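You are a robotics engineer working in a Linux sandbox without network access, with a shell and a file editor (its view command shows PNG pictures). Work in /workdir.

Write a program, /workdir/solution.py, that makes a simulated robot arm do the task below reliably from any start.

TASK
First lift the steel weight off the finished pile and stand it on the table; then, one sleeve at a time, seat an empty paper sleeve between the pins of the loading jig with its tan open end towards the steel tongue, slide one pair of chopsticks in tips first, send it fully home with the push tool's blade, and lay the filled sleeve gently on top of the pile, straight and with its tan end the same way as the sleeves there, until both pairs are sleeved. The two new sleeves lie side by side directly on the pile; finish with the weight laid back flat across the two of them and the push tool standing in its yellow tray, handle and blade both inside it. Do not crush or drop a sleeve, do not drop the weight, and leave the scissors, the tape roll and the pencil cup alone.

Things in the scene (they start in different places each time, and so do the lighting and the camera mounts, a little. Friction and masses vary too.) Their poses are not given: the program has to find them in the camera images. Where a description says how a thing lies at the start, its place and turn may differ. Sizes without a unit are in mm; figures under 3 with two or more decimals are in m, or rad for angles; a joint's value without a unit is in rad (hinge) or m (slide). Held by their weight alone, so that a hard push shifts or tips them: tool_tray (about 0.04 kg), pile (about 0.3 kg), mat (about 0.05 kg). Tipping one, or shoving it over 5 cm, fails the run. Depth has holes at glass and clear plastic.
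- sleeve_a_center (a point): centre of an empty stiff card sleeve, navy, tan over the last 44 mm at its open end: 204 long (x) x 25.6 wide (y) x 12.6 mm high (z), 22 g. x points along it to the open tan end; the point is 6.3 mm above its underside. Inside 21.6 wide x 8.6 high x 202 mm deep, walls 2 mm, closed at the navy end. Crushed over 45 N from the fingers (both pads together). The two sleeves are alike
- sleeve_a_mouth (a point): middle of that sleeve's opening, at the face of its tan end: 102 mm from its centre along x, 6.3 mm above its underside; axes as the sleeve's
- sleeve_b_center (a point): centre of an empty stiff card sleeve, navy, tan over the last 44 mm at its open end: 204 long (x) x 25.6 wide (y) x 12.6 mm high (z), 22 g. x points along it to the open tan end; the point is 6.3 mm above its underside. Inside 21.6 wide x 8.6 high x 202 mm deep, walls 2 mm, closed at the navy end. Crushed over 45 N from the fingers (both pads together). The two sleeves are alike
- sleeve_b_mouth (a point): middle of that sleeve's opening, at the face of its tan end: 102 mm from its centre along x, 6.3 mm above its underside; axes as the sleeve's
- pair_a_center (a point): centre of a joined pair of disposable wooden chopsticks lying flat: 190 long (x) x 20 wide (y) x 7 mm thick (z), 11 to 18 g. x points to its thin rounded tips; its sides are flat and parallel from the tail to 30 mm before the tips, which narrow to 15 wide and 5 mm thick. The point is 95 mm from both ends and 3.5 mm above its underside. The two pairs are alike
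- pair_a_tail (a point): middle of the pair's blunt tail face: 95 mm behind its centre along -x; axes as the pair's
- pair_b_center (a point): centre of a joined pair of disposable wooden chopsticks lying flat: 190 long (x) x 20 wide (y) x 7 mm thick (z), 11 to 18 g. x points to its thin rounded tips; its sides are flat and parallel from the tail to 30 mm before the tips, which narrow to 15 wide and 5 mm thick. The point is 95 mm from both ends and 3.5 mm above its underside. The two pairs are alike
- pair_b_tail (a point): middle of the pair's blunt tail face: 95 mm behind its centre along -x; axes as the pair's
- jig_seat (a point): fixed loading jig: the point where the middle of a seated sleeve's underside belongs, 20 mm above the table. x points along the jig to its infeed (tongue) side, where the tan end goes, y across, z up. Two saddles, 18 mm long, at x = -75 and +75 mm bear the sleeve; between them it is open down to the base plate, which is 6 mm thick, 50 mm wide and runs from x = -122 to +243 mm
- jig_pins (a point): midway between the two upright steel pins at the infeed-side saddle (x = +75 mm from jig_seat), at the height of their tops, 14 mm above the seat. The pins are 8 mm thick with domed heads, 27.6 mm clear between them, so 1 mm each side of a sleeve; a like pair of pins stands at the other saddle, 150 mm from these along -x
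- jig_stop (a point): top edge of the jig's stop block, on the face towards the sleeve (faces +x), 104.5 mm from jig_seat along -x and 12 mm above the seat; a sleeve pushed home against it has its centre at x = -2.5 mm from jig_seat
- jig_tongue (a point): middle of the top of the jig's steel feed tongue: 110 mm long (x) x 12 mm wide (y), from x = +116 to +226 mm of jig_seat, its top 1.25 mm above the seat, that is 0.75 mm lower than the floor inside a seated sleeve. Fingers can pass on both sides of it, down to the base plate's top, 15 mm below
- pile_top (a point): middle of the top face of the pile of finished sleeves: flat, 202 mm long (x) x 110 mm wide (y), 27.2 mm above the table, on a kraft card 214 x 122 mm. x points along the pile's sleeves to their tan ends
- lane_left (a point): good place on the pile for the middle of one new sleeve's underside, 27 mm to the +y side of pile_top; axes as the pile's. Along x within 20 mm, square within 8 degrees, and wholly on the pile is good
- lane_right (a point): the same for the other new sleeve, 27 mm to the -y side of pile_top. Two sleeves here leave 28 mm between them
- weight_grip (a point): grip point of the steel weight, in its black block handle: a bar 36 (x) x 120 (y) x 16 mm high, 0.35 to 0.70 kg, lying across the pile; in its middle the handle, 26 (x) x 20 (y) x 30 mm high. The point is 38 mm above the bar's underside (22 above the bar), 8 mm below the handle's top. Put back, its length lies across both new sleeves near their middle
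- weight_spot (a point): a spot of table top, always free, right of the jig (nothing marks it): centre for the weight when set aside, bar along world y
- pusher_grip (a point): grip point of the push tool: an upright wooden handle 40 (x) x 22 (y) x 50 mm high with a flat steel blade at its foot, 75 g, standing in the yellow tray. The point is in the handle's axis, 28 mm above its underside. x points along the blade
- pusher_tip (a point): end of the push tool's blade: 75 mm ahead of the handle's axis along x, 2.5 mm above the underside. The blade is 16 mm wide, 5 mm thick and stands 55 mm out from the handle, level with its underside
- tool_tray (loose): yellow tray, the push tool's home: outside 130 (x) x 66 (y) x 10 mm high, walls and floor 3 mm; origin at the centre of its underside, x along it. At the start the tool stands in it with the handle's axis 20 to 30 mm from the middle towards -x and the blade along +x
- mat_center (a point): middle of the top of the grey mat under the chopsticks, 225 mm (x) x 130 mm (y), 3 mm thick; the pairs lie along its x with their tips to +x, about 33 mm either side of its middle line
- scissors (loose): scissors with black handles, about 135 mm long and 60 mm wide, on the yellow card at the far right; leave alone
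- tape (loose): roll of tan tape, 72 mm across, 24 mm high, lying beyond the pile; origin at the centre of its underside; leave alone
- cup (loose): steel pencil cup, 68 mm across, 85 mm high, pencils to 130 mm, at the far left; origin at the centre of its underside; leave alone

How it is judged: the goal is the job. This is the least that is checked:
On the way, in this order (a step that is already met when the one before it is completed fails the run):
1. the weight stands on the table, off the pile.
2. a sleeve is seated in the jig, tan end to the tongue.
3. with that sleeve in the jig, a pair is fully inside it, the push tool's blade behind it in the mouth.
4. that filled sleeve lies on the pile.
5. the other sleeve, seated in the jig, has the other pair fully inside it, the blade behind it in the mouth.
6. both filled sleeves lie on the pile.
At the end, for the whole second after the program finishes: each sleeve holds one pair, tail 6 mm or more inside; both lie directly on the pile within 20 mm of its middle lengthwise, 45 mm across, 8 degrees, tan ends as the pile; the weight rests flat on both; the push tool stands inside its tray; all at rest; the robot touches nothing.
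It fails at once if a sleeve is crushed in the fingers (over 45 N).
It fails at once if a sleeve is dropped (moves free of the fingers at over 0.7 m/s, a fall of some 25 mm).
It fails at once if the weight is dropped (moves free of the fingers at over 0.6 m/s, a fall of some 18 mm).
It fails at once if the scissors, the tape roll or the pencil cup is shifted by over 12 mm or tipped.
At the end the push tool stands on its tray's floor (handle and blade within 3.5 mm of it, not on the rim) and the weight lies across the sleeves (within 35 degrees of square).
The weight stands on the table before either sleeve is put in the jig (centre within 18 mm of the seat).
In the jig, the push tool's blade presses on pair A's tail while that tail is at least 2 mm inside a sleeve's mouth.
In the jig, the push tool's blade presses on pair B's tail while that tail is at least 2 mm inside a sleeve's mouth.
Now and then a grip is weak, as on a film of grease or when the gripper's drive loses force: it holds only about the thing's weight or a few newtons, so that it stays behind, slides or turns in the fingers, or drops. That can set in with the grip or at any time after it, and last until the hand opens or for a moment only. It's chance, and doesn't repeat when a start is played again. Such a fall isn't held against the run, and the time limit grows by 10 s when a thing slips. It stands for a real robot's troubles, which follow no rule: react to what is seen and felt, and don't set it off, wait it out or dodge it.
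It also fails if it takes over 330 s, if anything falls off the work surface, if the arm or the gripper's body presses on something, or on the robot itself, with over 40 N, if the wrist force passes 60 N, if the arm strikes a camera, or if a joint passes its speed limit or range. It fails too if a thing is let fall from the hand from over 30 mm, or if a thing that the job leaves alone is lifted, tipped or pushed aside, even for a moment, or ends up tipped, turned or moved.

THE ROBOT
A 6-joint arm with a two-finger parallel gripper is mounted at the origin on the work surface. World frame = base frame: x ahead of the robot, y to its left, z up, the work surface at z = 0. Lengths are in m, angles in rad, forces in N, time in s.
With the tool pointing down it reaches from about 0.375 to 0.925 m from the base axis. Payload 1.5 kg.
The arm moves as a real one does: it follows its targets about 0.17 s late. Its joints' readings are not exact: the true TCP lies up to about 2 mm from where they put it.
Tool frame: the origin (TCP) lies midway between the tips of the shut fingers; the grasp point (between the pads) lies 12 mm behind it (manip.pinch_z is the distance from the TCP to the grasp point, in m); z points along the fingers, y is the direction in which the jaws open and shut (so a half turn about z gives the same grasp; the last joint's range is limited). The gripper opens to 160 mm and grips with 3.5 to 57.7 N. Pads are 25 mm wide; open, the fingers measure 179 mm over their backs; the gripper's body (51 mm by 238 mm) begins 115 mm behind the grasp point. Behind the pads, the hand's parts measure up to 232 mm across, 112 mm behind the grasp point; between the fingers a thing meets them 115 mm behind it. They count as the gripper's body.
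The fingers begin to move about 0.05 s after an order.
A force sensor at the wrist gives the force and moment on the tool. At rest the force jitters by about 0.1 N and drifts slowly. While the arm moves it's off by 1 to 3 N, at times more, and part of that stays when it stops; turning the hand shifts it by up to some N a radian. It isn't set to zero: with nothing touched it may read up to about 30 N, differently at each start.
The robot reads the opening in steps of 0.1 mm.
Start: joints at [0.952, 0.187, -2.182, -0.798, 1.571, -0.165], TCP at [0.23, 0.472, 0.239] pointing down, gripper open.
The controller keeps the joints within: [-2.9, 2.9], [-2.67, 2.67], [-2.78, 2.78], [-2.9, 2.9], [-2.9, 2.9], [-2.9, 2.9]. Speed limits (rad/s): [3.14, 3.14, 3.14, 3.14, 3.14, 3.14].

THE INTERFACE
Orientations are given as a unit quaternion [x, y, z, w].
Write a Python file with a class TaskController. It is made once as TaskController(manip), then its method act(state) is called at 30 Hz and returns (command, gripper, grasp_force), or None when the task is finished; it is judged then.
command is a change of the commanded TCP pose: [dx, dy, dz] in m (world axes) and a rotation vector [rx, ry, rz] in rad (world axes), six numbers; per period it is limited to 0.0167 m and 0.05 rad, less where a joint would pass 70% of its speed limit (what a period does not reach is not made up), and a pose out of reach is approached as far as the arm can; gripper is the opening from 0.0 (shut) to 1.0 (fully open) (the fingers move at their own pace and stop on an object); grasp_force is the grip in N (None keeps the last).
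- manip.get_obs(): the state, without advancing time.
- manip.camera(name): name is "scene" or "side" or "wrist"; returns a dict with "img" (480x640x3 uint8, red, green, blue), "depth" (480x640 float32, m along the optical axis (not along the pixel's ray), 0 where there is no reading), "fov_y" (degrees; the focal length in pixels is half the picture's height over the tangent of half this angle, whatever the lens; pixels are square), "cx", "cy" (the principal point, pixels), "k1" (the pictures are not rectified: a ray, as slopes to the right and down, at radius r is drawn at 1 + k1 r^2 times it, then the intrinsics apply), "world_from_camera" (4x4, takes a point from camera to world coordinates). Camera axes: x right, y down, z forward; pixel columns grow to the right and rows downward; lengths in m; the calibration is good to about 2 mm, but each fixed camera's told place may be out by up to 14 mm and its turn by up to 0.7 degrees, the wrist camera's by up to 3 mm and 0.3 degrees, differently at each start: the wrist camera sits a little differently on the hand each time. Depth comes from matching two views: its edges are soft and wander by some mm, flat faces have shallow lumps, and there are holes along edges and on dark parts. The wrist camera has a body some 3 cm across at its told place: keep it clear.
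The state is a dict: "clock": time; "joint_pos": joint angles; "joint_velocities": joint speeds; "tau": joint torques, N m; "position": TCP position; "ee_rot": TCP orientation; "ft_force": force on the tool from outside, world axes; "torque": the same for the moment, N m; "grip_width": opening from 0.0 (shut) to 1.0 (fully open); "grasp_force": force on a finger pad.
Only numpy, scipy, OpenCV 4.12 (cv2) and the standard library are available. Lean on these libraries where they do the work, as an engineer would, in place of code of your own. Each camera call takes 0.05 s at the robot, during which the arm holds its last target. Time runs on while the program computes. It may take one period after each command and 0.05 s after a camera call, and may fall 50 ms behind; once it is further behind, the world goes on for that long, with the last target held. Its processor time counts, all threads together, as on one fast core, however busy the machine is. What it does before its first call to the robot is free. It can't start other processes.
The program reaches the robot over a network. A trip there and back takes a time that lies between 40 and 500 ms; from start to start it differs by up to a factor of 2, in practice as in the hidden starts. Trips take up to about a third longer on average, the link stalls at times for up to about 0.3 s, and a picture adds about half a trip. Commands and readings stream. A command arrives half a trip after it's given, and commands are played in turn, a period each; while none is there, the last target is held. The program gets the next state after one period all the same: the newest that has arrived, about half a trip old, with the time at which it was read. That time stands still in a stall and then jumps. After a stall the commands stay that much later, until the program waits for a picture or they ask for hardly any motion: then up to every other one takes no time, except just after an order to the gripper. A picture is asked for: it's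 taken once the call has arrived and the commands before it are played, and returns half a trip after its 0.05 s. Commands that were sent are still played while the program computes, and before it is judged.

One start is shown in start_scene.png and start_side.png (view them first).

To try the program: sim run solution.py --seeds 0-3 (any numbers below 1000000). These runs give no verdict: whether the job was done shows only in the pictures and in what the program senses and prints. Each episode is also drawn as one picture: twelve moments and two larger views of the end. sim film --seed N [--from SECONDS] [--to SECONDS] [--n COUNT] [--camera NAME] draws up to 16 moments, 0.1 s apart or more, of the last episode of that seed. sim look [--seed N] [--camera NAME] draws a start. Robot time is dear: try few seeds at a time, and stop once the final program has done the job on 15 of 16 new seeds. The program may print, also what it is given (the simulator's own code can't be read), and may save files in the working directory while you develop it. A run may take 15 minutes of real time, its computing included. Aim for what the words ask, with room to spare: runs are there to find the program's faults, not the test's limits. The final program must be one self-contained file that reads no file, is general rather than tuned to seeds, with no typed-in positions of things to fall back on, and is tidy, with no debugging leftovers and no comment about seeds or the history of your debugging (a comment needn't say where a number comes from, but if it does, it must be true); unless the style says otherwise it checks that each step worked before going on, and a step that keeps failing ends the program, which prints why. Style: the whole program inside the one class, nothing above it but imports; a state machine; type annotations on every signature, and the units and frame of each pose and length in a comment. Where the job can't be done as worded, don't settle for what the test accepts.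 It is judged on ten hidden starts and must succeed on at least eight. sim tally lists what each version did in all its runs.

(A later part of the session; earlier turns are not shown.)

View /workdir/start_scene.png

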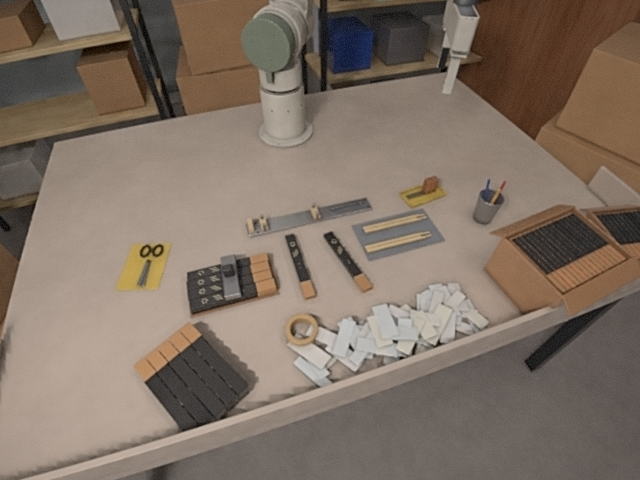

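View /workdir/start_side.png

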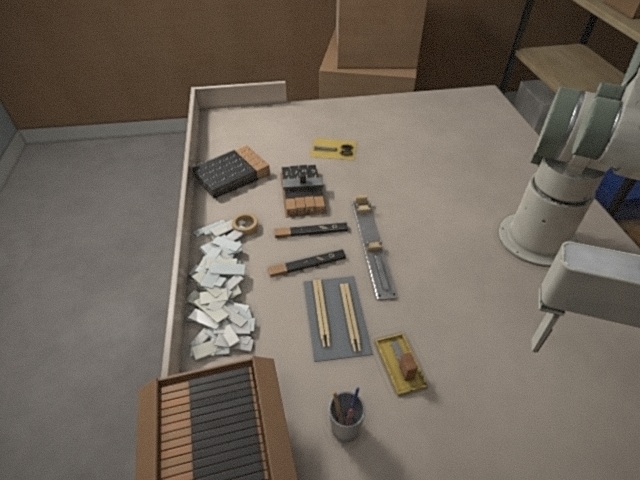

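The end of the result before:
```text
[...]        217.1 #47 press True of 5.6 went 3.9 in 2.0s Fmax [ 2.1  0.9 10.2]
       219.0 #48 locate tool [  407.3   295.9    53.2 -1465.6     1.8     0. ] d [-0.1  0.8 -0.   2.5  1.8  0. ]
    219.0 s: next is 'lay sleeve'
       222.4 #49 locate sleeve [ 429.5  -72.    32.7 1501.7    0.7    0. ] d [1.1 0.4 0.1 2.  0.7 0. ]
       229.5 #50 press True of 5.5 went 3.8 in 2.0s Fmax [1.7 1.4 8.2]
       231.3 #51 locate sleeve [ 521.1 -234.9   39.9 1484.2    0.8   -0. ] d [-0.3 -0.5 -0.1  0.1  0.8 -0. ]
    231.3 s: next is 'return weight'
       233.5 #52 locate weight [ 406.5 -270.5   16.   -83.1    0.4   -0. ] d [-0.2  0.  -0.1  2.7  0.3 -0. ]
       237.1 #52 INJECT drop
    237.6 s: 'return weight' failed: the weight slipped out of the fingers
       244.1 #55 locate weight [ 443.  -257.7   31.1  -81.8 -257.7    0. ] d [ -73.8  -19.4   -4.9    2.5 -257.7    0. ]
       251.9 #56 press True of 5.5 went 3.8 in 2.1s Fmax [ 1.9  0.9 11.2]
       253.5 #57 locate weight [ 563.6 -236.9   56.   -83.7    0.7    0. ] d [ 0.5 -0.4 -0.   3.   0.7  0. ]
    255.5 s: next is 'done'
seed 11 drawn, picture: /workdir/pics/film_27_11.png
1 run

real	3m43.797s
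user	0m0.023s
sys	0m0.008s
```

```bash
cd /workdir/dev; python3 -c "
import numpy as np
from scipy.ndimage import median_filter
L=np.load('data/j_39102/log.npy'); F=L[:,11:14]; d=np.linalg.norm(F-median_filter(F,(151,1)),axis=1)
print(sorted(set(zip(L[d>16,0].round(0),))), d.max(), L[d.argmax(),0])"; cat ../solution.py | sed -n 1,620p
```

View /workdir/pics/film_27_11.png

```text
[(np.float64(14.0),), (np.float64(15.0),), (np.float64(161.0),)] 38.91049524640501 161.4
from collections import Counter, deque
from collections.abc import Generator, Iterator
from dataclasses import dataclass, replace
from functools import partial
from itertools import product
from typing import Any

import cv2
import numpy as np
from scipy.spatial.transform import Rotation


class TaskController:
    """Sleeves two pairs of chopsticks, guided by the wrist camera and the wrist force.

    Units are m, rad, N and s. The world frame is the base frame with the table at z = 0.
    A pose is [x, y, z, yaw, pitch, roll], in the world frame unless a comment says otherwise.
    A part's frame lies in the middle of its top face, x along it and z up. The hand's frame
    lies at the TCP, x towards the camera, y along the jaws' travel and z up the fingers.

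    Each state is a generator that yields one command per period and returns the next state.
    A failed check raises Failure; the hand is then cleared and the state is tried again.
    """

    Pose = np.ndarray
    Command = tuple[np.ndarray, float, float]
    Steps = Generator[Command, None, Any]

    class Failure(Exception):
        """A step did not have the result it should have."""

    @dataclass(eq=False)
    class Part:
        """A thing that shows a rectangular top face."""

        kind: str
        length: float  # m, along its x
        width: float  # m, along its y
        height: float  # m, top face above what it stands on
        grip: float = 0.0  # m, jaw gap when held
        reach: float = 0.0  # m, TCP below the top face when held
        force: float = 0.0  # N per pad
        carry: float = 0.0  # m, world z of its underside while carried
        pose: np.ndarray | None = None  # world, where it was last known to be
        rest: np.ndarray | None = None  # world, where to put it down if a step fails
        fell: bool = False  # it has slipped out of the fingers since it was last gripped

    @dataclass
    class View:
        """A wrist picture, levelled on the table."""

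        points: np.ndarray  # m, world, per pixel; NaN where there is no depth
        colour: np.ndarray  # red, green, blue per pixel, relative to the table's
        camera: np.ndarray  # 4x4, world from camera
        lens: tuple[float, float, float, float]  # focal length, cx, cy (pixels), k1
        hand: np.ndarray  # world, the hand's pose when the picture was taken

    RATE = 30.0  # Hz
    MAX_TRIES = 6  # of one state in a row
    REDO_UNTIL = 240.0  # s, after this there is no time to push a pair home a second time
    MIN_REACH = 0.385  # m, from the base's axis, of the TCP and of the wrist
    WRIST_HEIGHT = 0.28  # m, along the hand's z
    FULL_GAP = 0.160  # m, jaws fully open
    PAD_HALF_WIDTH = 0.0125  # m, along the hand's x
    FINGER_THICKNESS = 0.010  # m, along the hand's y
    JAW_CLEARANCE = 0.006  # m, between a pad and a part about to be gripped
    VIEW_GAP = 0.070  # m, jaw gap that leaves a part in sight
    VIEW_HEIGHT = 0.085  # m, TCP above a part's top face for a close look
    VIEW_SETBACK = 0.045  # m, TCP behind a part's middle for a close look
    SURVEY_HEIGHT = 0.33  # m, world z of the TCP for a wide look
    SURVEY_STOPS = ((0.42, 0.35), (0.54, 0.20), (0.53, -0.02), (0.49, -0.28))  # m, world x, y
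    CELL = 0.002  # m, side of a height chart's cell
    CHART_CORNER = np.array([0.25, -0.56])  # m, world x, y of a chart's first cell
    CHART_SHAPE = (560, 300)  # cells along world y and x
    TRACKS = np.array([-0.3, -0.16, 0.16, 0.3])  # y in widths: clear of a face's edges and grooves
    DOWN = np.array([0.0, 0.0, -1.0])  # world

    # m, jig frame: origin at the seat, x towards the tongue, z up.
    SEAT_HEIGHT = 0.020  # above the table
    PIN_TOP = 0.014
    TONGUE_X, TONGUE_TOP = 0.171, 0.00125
    PLATE_X, PLATE_TOP = 0.0605, -0.014
    SEATED_X = 0.002  # a sleeve's middle when put in, clear of the stop
    HOME_X = 0.0875  # a pair's tail when pair and sleeve are pushed home
    BORE_Z = 0.0063  # middle of a seated sleeve's opening

    LANE_Y = 0.027  # m, pile frame, either side of its middle
    BLADE_X, BLADE_Z = 0.0475, -0.045  # m, the blade's frame in the push tool's frame
    TIP_X = 0.075  # m, end of the blade in the push tool's frame
    TRAY_SIZE = (0.130, 0.066)  # m, outside
    TRAY_FLOOR = 0.003  # m, world z

    def __init__(self, manip: Any) -> None:
        cv2.setNumThreads(1)
        self.manip = manip
        sleeve = self.Part("sleeve", 0.204, 0.0256, 0.0126, 0.0256, 0.0100, 10.0, 0.050)
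        pair = self.Part("pair", 0.190, 0.020, 0.007, 0.020, 0.0056, 15.0, 0.062)
        self.sleeves = [sleeve, replace(sleeve)]
        self.pairs = [pair, replace(pair)]
        self.weight = self.Part("weight", 0.120, 0.036, 0.016, 0.026, -0.005, 30.0, 0.039)
        self.tool = self.Part("tool", 0.040, 0.022, 0.050, 0.022, 0.030, 22.0, 0.035)
        # The handle on its side: x runs from the blade's end to the top.
        self.toppled = self.Part("toppled tool", 0.050, 0.040, 0.022, 0.040, 0.010, 22.0, 0.040)
        self.blade = self.Part("blade", 0.055, 0.016, 0.005)
        self.pile = self.Part("pile", 0.202, 0.110, 0.0272)
        self.plate = self.Part("plate", 0.365, 0.050, 0.006)
        self.tongue = self.Part("tongue", 0.110, 0.012, 0.015)
        self.jig = np.zeros(6)  # world, the jig frame
        self.parking = np.zeros(2)  # m, world x, y of free table for the weight
        self.clearing = np.zeros(6)  # world, where the first sleeve lay: free once that is taken
        self.lanes: list[np.ndarray] = []  # world, the poses of the new sleeves on the pile
        self.failures = 0  # of the present state, in a row
        self.cycle = 0  # index of the sleeve and pair in work
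        self.filled = 0  # number of sleeves with a pair pushed home
        self.tail_x = 0.0  # m, jig frame, the pair's tail before the push

        self.state: dict[str, Any] = {}
        self.forces: deque[np.ndarray] = deque(maxlen=4)  # N, world, the latest readings
        self.free_force = np.zeros(3)  # N, world, the reading at the last picture
        self.hand = np.zeros(6)  # world, the commanded pose of the hand
        self.gap = self.FULL_GAP  # m, commanded
        self.squeeze = 10.0  # N per pad, commanded
        self.held: TaskController.Part | None = None
        self.hold = np.zeros(6)  # hand frame, the pose of the held part
        self.hand_from_camera = np.eye(4)  # as told by the robot
        self.mount_fix = np.eye(4)  # hand frame, corrects the told place of the camera
        self.mount_fix_z = 0.0  # m, its vertical part, found by touching the table
        self.table_z = 0.0  # m, the TCP's z reading on the table below the hand
        self.program = self._run()

    def act(self, state: dict[str, Any]) -> Command | None:
        self.state = state
        self.forces.append(np.asarray(state["ft_force"]))
        return next(self.program, None)

    # ------------------------------------------------------------------ state machine

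    def _run(self) -> Steps:
        states = {
            "survey": self._survey,
            "park weight": self._park_weight,
            "measure jig": self._measure_jig,
            "seat sleeve": self._seat_sleeve,
            "insert pair": self._insert_pair,
            "push home": self._push_home,
            "stow tool": self._stow_tool,
            "lay sleeve": self._lay_sleeve,
            "return weight": self._return_weight,
        }
        self.hand = self._level(*self._reading()[:4])
        name, visits = "survey", Counter()
        while name != "done":
            try:
                if self.failures:
                    yield from self._clear_hand()
                name = yield from states[name]()
                self.failures = 0
                visits[name] += 1
                print(f"{self.state['clock']:.1f} s: next is '{name}'")
            except self.Failure as failure:
                self.failures += 1
                print(f"{self.state['clock']:.1f} s: '{name}' failed: {failure}")
            if max(self.failures, visits[name] - len(self.sleeves)) >= self.MAX_TRIES:
                print(f"giving up: '{name}' keeps failing")
                return

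    def _survey(self) -> Steps:
        """Calibrate the camera against the hand and find everything on the table."""
        self.gap = self.FULL_GAP
        yield from self._open_jaws()
        self._calibrate_mount()
        self.gap = 0.0
        # The arm sags until it first moves; only then does its reading show its target.
        yield from self._move(self._level(*self.SURVEY_STOPS[0], self.SURVEY_HEIGHT))
        yield from self._wait(1.4)
        self.hand = self._level(*self._reading()[:4])
        self._take_stock((yield from self._overview()))
        yield from self._touch_table()
        return "park weight"

    def _measure_jig(self) -> Steps:
        """Measure the empty jig from close above, with the hand turned as for seating."""
        yield from self._travel(self._viewpoint(self._offset(self.jig, x=0.06, z=0.02)))
        view = yield from self._look()
        self._update_jig(view, turn=True)
        tongue = self._offset(self.jig, x=self.TONGUE_X, z=self.TONGUE_TOP)
        tongue = self._fit_ends(view, self.tongue, tongue)
        self._require(tongue is not None, "the tongue cannot be measured")
        self.jig = self._offset(tongue, x=-self.TONGUE_X, z=-self.TONGUE_TOP)
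        return "seat sleeve"

    def _park_weight(self) -> Steps:
        """Lift the weight off the pile and stand it on the free table."""
        weight = self.weight
        view = yield from self._locate(weight)
        weight.rest = self._level(*self.parking, weight.height, weight.pose[3])
        yield from self._bring_to_rest(weight, view, (0.015, 0.015, 0.5))
        return "lay sleeve" if self.cycle < self.filled else "measure jig"

    def _seat_sleeve(self) -> Steps:
        """Put an empty sleeve between the jig's pins, its mouth to the tongue."""
        sleeve = self.sleeves[self.cycle]
        view = yield from self._locate(sleeve)
        if not self._is_seated(sleeve):
            yield from self._pick(sleeve, view)
            yield from self._carry(self._seat(sleeve))
            view = yield from self._look()
            self._check_hold(view)
            self._update_jig(view)
            seat = self._seat(sleeve)
            yield from self._move(self._hand_for(self._offset(seat, z=self.PIN_TOP + 0.003)))
            # Pressing it on to the saddles would bend the arm sideways, into the pins.
            blocked = yield from self._press(self.DOWN, self.PIN_TOP + 0.0025, lead=0.004)
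            self._require(not blocked, "the sleeve catches on the pins")
            yield from self._release()
            yield from self._locate(sleeve)
            self._require(self._is_seated(sleeve), "the sleeve is not seated")
        return "push home" if self.cycle < self.filled else "insert pair"

    def _insert_pair(self) -> Steps:
        """Slide a pair, held at its middle, into the sleeve as far as the fingers allow."""
        pair = self.pairs[self.cycle]
        view = yield from self._locate(pair)
        if not self._is_inserted(pair):
            yield from self._pick(pair, view)
            standoff = 0.008  # m, tips before the mouth
            x = self._mouth_x() + standoff + pair.length / 2
            yield from self._carry(self._feed(x, pair.height / 2))
            yield from self._move(self._hand_for(self._feed(x, pair.height / 2 + 0.012)))
            view = yield from self._look()
            self._check_hold(view)
            self._update_jig(view)
            if not self._update_mouth(view):
                yield from self._clear_hand()
                return "seat sleeve"
            x = self._mouth_x() + standoff + pair.length / 2
            yield from self._move(self._hand_for(self._feed(x, pair.height / 2 + 0.0003)))
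            stroke = self._in_jig(self.hand)[0] - self._mouth_x() - self.PAD_HALF_WIDTH - 0.006
            blocked = yield from self._press(self._feed_direction(), stroke, lead=0.009)
            pair.pose = self._held_pose()
            self._require(not blocked or self._is_inserted(pair), "the pair catches on the sleeve")
            yield from self._release()
            yield from self._locate(pair)
            self._require(self._is_inserted(pair), "the pair is not in the sleeve")
        self.tail_x = self._in_jig(pair.pose)[0] + pair.length / 2
        return "push home"

    def _push_home(self) -> Steps:
        """Push the pair with the blade until it stops, then measure how deep that was."""
        view = yield from self._locate(self.tool)
        yield from self._pick(self.tool, view)
        start_x = self.tail_x + 0.010
        yield from self._carry(self._tool_at(start_x))
        view = yield from self._look()
        self._check_hold(view)
        self._update_jig(view)
        yield from self._move(self._hand_for(self._tool_at(start_x)))
        near_x = self._mouth_x() + 0.008
        yield from self._move(self._hand_for(self._tool_at(near_x)), speed=0.06, guarded=True)

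        view = yield from self._look()
        self._check_hold(view)
        self._update_jig(view)
        yield from self._move(self._hand_for(self._tool_at(near_x)))
        stroke = near_x - self.HOME_X + 0.005
        yield from self._press(self._feed_direction(), stroke, lead=0.0018)
        pushed = self.hand.copy()  # world, the hand at the end of the push

        yield from self._back_out()
        view = yield from self._look()
        self._check_hold(view)
        self._require(self._update_mouth(view), "the sleeve has left its seat")
        tip = self._offset(self._compose(pushed, self.hold), x=self.TIP_X, z=self.BLADE_Z)
        depth = self._mouth_x() - self._in_jig(tip)[0]
        print(f"pair pushed {depth * 1000:.1f} mm into the sleeve")
        self._require(0.0095 < depth < 0.0155, "the blade did not stop where the pair is home")
        self.filled = self.cycle + 1
        return "stow tool"

    def _stow_tool(self) -> Steps:
        """Stand the push tool in its tray."""
        tool = self.tool
        if self.held is tool:
            yield from self._lift()
            yield from self._put_down(tool.rest)
        view = yield from self._locate(tool)
        yield from self._bring_to_rest(tool, view, (0.008, 0.008, 0.12))
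        return "lay sleeve"

    def _lay_sleeve(self) -> Steps:
        """Lay the filled sleeve in its lane on the pile."""
        sleeve = self.sleeves[self.cycle]
        sleeve.rest = self.lanes[self.cycle]
        view = yield from self._locate(sleeve)
        if sleeve.fell and not self._is_seated(sleeve) and self.state["clock"] < self.REDO_UNTIL:
            print("the fall may have shaken the pair loose")
            return "seat sleeve"
        if self.filled < len(self.sleeves) or not self._lies_on_pile(sleeve.pose):
< truncated lines 300-327 >
...lative(goal, pose)) < limits))

    def _lies_on_pile(self, pose: Pose) -> bool:
        """Whether a sleeve at this pose lies straight and wholly on the pile."""
        middle = self._offset(self.pile.pose, z=self.sleeves[0].height)
        return self._lies_at(pose, middle, 0.014, 0.038, 0.10)

    def _pile_in_order(self) -> Steps:
        """Look whether both sleeves lie straight on the pile; if not, turn back to the stray."""
        yield from self._travel(self._viewpoint(self._offset(self.pile.pose, z=0.06)))
        view = yield from self._look()
        for index, sleeve in enumerate(self.sleeves):
            pose = self._find(view, sleeve)
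            if pose is None or not self._lies_on_pile(pose):
                print("a sleeve has shifted under the weight")
                self.cycle = index
                return False
            sleeve.pose = pose
        return True

    def _in_jig(self, pose: Pose) -> Pose:
        return self._relative(self.jig, pose)

    def _seat(self, sleeve: Part) -> Pose:
        """World pose of a sleeve seated in the jig."""
        return self._offset(self.jig, x=self.SEATED_X, z=sleeve.height)

    def _is_seated(self, sleeve: Part) -> bool:
        return self._lies_at(sleeve.pose, self._seat(sleeve), 0.008, 0.003, 0.025)

    def _mouth_x(self) -> float:
        """The mouth of the sleeve in work, m along the jig frame's x."""
        sleeve = self.sleeves[self.cycle]
        return self._in_jig(sleeve.pose)[0] + sleeve.length / 2

    def _feed(self, x: float, z: float) -> Pose:
        """World pose facing the mouth: x (m) in the jig frame, z (m) above the bore's axis."""
        return self._offset(self.jig, x=x, z=self.BORE_Z + z, yaw=np.pi)

    def _feed_direction(self) -> np.ndarray:
        """World unit vector into the seated sleeve."""
        return -self._frame(self.jig)[:3, 0]

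    def _tool_at(self, tip_x: float) -> Pose:
        """World pose of the tool with its blade on the bore's axis, ending at tip_x (m, jig)."""
        return self._feed(tip_x + self.TIP_X, self.blade.height / 2 - self.BLADE_Z)

    def _is_inserted(self, pair: Part) -> bool:
        """Whether a pair is in the sleeve well past its shoulders."""
        x = self._in_jig(pair.pose)[0]
        return (x - pair.length / 2 < self._mouth_x() - 0.050
                and self._lies_at(pair.pose, self._feed(x, pair.height / 2 - 0.001),
                                  0.01, 0.004, 0.06))

    # ------------------------------------------------------------------ handling

    def _locate(self, part: Part) -> Steps:
        """Measure a part's pose from straight above it; returns that view."""
        for _ in range(4):
            self.gap = self.VIEW_GAP
            yield from self._travel(self._viewpoint(part.pose))
            view = yield from self._look()
            pose = self._find(view, part)
            if pose is None:
                yield from self._seek(part, view)
                continue
            shift = np.abs(self._relative(part.pose, pose))
            part.pose = pose
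            if shift[0] < 0.025 and shift[1] < 0.012 and shift[3] < 0.2:
                if part is self.tool:
                    self._update_tray(view)
                return view
        raise self.Failure(f"the {part.kind} cannot be measured from close by")

    def _seek(self, part: Part, view: View) -> Steps:
        """Find a part that is not in the close view: toppled, further off, or anywhere at all."""
        views = [view]
        for stage in ("close", "high", "all over"):
            if stage == "high":
                yield from self._move(self._shifted(self.hand, -0.12 * self.DOWN))
                views = [(yield from self._look())]
            elif stage == "all over":
                views = yield from self._overview()
            pose = None if stage == "close" else self._search(views, part)
            if pose is not None:
                part.pose = pose
                return
            if part is self.tool:
                self.toppled.pose = part.pose
                pose = self._search(views, self.toppled)
                if pose is not None:
                    self.toppled.pose = pose
                    yield from self._stand_tool_up()
                    return
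        raise self.Failure(f"the {part.kind} is nowhere to be seen")

    def _stand_tool_up(self) -> Steps:
        """Move the toppled tool into the open, grip it aslant and turn it on to its foot."""
        print("the tool has toppled")
        part = self.toppled
        outwards = (self.clearing - self.pile.pose)[:2]  # the hand will lean this way
        part.rest = self._level(*self.clearing[:2], part.height, np.arctan2(*outwards[::-1]))
        self.tool.pose = self._offset(part.rest, yaw=np.pi / 2)
        view = yield from self._locate(part)
        view = yield from self._bring_to_rest(part, view, (0.02, 0.02, 0.4))
        yield from self._pick(part, view, lean=np.pi / 4)
        upright = self._offset(part.rest, z=part.length / 2 - part.height, pitch=0.01 - np.pi / 2)
        yield from self._move(self._hand_for(self._shifted(upright, -0.035 * self.DOWN)), 0.2)
        yield from self._move(self._hand_for(self._shifted(upright, -0.008 * self.DOWN)), 0.08)
        yield from self._press(self.DOWN, 0.011)
        yield from self._release()
        self.tool.pose[2] = self.tool.height

    def _overview(self) -> Steps:
        """Returns views of the whole work area, taken from slightly different places each try."""
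        self.gap, views = 0.0, []
        for x, y in self.SURVEY_STOPS + self.failures * np.array([0.008, -0.025]):
            yield from self._move(self._level(x, y, self.SURVEY_HEIGHT))
            views.append((yield from self._look()))
        return views

    def _viewpoint(self, pose: Pose) -> Pose:
        """World pose of the hand that has the camera over the axis of a part."""
        level = self._within_range(self._level(*pose[:4]))
        return self._offset(level, x=-self.VIEW_SETBACK, z=self.VIEW_HEIGHT)

    def _bring_to_rest(self, part: Part, view: View, within: tuple[float, float, float]) -> Steps:
        """Move a part just measured to its place of rest unless it is there; returns a view.

        It is there if it lies level and within so many m along, m across and rad of yaw.
        """
        if not self._lies_at(part.pose, part.rest, *within):
            yield from self._pick(part, view)
            yield from self._put_down(part.rest)
            view = yield from self._locate(part)
            self._require(self._lies_at(part.pose, part.rest, *within),
                          f"the {part.kind} does not lie where it was put")
        return view

    def _pick(self, part: Part, view: View, lean: float = 0.0) -> Steps:
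        """Grip a part just measured, with the hand pitched by lean (rad) to it, and lift it."""
        grasp, clearance = self._free_grasp(part, view)
        grasp = self._within_range(self._offset(grasp, pitch=lean))
        hold = self._relative(grasp, part.pose)
        self.gap = part.grip + 2 * clearance + 0.04 * abs(np.sin(hold[5]))
        yield from self._move(self._offset(grasp, z=max(part.reach, 0.03 - part.reach) + 0.008))
        yield from self._settle(0.003)
        yield from self._move(grasp, speed=0.08, guarded=True)
        yield from self._settle()
        yield from self._grip(part)
        hold[[1, 3, 5]] = 0.0, np.pi * (abs(hold[3]) > np.pi / 2), 0.0  # the jaws square it up
        self.held, self.hold, part.fell = part, hold, False
        yield from self._lift()

    def _grip(self, part: Part) -> Steps:
        """Close the jaws on a part; if the pads report a weak grip, take hold afresh."""
        opened = self.gap
        for _ in range(self.MAX_TRIES):
            self.gap, self.squeeze = 0.0, part.force
            yield from self._close_jaws(part.grip + 0.004)
            self._require(abs(self._jaw_gap() - part.grip) < 0.004, f"missed the {part.kind}")
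            if self.state["grasp_force"] > 0.7 * part.force:
                return
            print(f"{self.state['clock']:.1f} s: weak grip on the {part.kind}, gripping again")
            self.gap = opened
            yield from self._open_jaws()
        raise self.Failure("the grip stays weak")

    def _free_grasp(self, part: Part, view: View) -> tuple[Pose, float]:
        """World pose of the hand, and jaw clearance (m), at which the fingers meet nothing."""
        self._require(np.abs(part.pose[4:]).max() < 0.8, f"the {part.kind} leans too steeply")
        self._require(np.linalg.norm(part.pose[:2]) > self.MIN_REACH,
                      f"the {part.kind} is out of reach")
        points = self._scene(view)
        points = points[np.linalg.norm(points - part.pose[:3], axis=1) < 0.11]
        rises = np.array([0.0, 0.25, 0.5]) * abs(part.reach)  # m, for a shallower grip
        shifts = [0.0]  # m, along the part
        if part.kind in ("sleeve", "pair"):
            shifts = sorted(np.arange(-5, 6) * 0.015, key=abs)
        for shift, clearance, rise in product(shifts, (self.JAW_CLEARANCE, 0.003), rises):
            grasp = self._offset(part.pose, x=shift, z=rise - part.reach)
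            grasp[5] = np.clip(grasp[5], -0.25, 0.25)  # keeps the wide body off the table
            grasp = self._within_reach(grasp)
            x, y, z = self._transform(np.linalg.inv(self._frame(grasp)), points).T
            beside = np.abs(y) - max(part.grip, part.width) / 2
            under = (beside > 0.005) & (beside < clearance + self.FINGER_THICKNESS)
            if np.count_nonzero(under & (np.abs(x) < self.PAD_HALF_WIDTH + 0.002) & (z > 0)) < 12:
                return grasp, clearance
        raise self.Failure(f"there is no room for the fingers beside the {part.kind}")

    def _back_out(self) -> Steps:
        """Draw a held pair or blade out of the sleeve's mouth, if it is in there."""
        if self.held.kind not in ("pair", "tool"):
            return
        nose = {"x": self.TIP_X, "z": self.BLADE_Z} if self.held is self.tool else {
            "x": self.held.length / 2}
        x, y, z = self._in_jig(self._offset(self._held_pose(), **nose))[:3]
        stroke = self._mouth_x() + 0.012 - x
        if 0.002 < stroke < 0.12 and abs(y) < 0.010 and abs(z - self.BORE_Z) < 0.007:
            yield from self._move(self._shifted(self.hand, -stroke * self._feed_direction()), 0.06)

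    def _underside(self) -> float:
        """World z (m) of the held part's lowest edge."""
        part, pose = self.held, self._held_pose()
        dips = np.abs(np.sin(pose[4:])) @ [part.length / 2, part.width / 2]
        return pose[2] - part.height - dips

    def _lift(self) -> Steps:
        """Raise the held part to its carrying height."""
        yield from self._back_out()
        rise = max(self.held.carry - self._underside(), 0.010)
        yield from self._move(self._shifted(self.hand, -rise * self.DOWN), speed=0.12)

    def _carry(self, goal: Pose) -> Steps:
        """Bring the held part over a goal pose, no higher than it takes to clear things."""
        over = goal.copy()
        over[2] = max(goal[2] + 0.011, max(self.held.carry, self._underside()) + self.held.height)
        rise = over[2] - self.held.height - self._underside()
        if rise > 0.002:
            yield from self._move(self._shifted(self.hand, -rise * self.DOWN), speed=0.12)
        yield from self._move(self._hand_for(over), speed=0.2)

    def _put_down(self, goal: Pose) -> Steps:
        """Carry the held part to a goal pose, feel it land and let go."""
        yield from self._carry(goal)
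        if self._measure_hold((yield from self._look())):
            above = 0.004 + self.PAD_HALF_WIDTH * abs(np.sin(self.hold[4]))  # m
            yield from self._move(self._hand_for(self._offset(goal, z=above)), 0.08, guarded=True)
        stroke = self._held_pose()[2] - goal[2] + 0.0015
        yield from self._press(self.DOWN, stroke, lead=0.0015 if stroke < 0.01 else 0.0025)
        yield from self._release()

    def _release(self) -> Steps:
        """Open the jaws just enough and rise clear of whatever was held."""
        if self.held is not None:
            self.held.pose = self._held_pose()
            self.gap, self.held = self.held.grip + 2 * self.JAW_CLEARANCE, None
        else:
            self.gap = max(self.gap, self._jaw_gap() + 2 * self.JAW_CLEARANCE)
        yield from self._open_jaws()
        yield from self._move(self._shifted(self.hand, -0.045 * self.DOWN))

    def _clear_hand(self) -> Steps:
        """After a failure, put down what is still held and rise from where the hand is."""
        yield from self._settle()
        if self.held is not None:
            yield from self._lift()
            yield from self._put_down(self.held.rest)
        else:
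            yield from self._release()

    def _held_pose(self) -> Pose:
        return self._compose(self.hand, self.hold)

    def _hand_for(self, goal: Pose) -> Pose:
        """World pose of the hand that puts the held part at the goal."""
        return self._pose(self._frame(goal) @ np.linalg.inv(self._frame(self.hold)))

    def _touch_table(self) -> Steps:
        """Feel for the table at the parking place, to tie the camera's heights to the TCP's."""
        yield from self._move(self._level(*self.parking, 0.09))
        yield from self._look()
        yield from self._move(self._level(*self.parking, 0.007), speed=0.15)
        self._require((yield from self._press(self.DOWN, 0.015)), "the table was not felt")
        self.mount_fix_z += self.hand[2]
        self.table_z += self.hand[2]
        self.hand[2] = 0.0

    # ------------------------------------------------------------------ motion

    def _wrist(self) -> np.ndarray:
        """The 4x4 matrix of the hand's frame as the joints tell it."""
        wrist = np.eye(4)
        wrist[:3, :3] = Rotation.from_quat(self.state["ee_rot"]).as_matrix() * [1, -1, -1]
        wrist[:3, 3] = self.state["position"]
        return wrist

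    def _reading(self) -> Pose:
        """World pose of the hand according to the joints."""
        return self._shifted(self._pose(self._wrist()), self.table_z * self.DOWN)

    def _jaw_gap(self) -> float:
        return self.state["grip_width"] * self.FULL_GAP

    def _force(self) -> np.ndarray:
        """Smoothed wrist force, N, world axes, with the sensor's unknown offset."""
        return np.mean(self.forces, axis=0)

    def _tick(self, pose: Pose) -> Steps:
        """Command the hand to a pose for one period, and notice a part leaving the jaws."""
        turn = self._frame(pose)[:3, :3] @ self._frame(self.hand)[:3, :3].T
        command = np.r_[pose[:3] - self.hand[:3], Rotation.from_matrix(turn).as_rotvec()]
        self.hand = pose.copy()
        yield command, self.gap / self.FULL_GAP, self.squeeze
        if self.held is not None and self._jaw_gap() < self.held.grip - 0.004:
```

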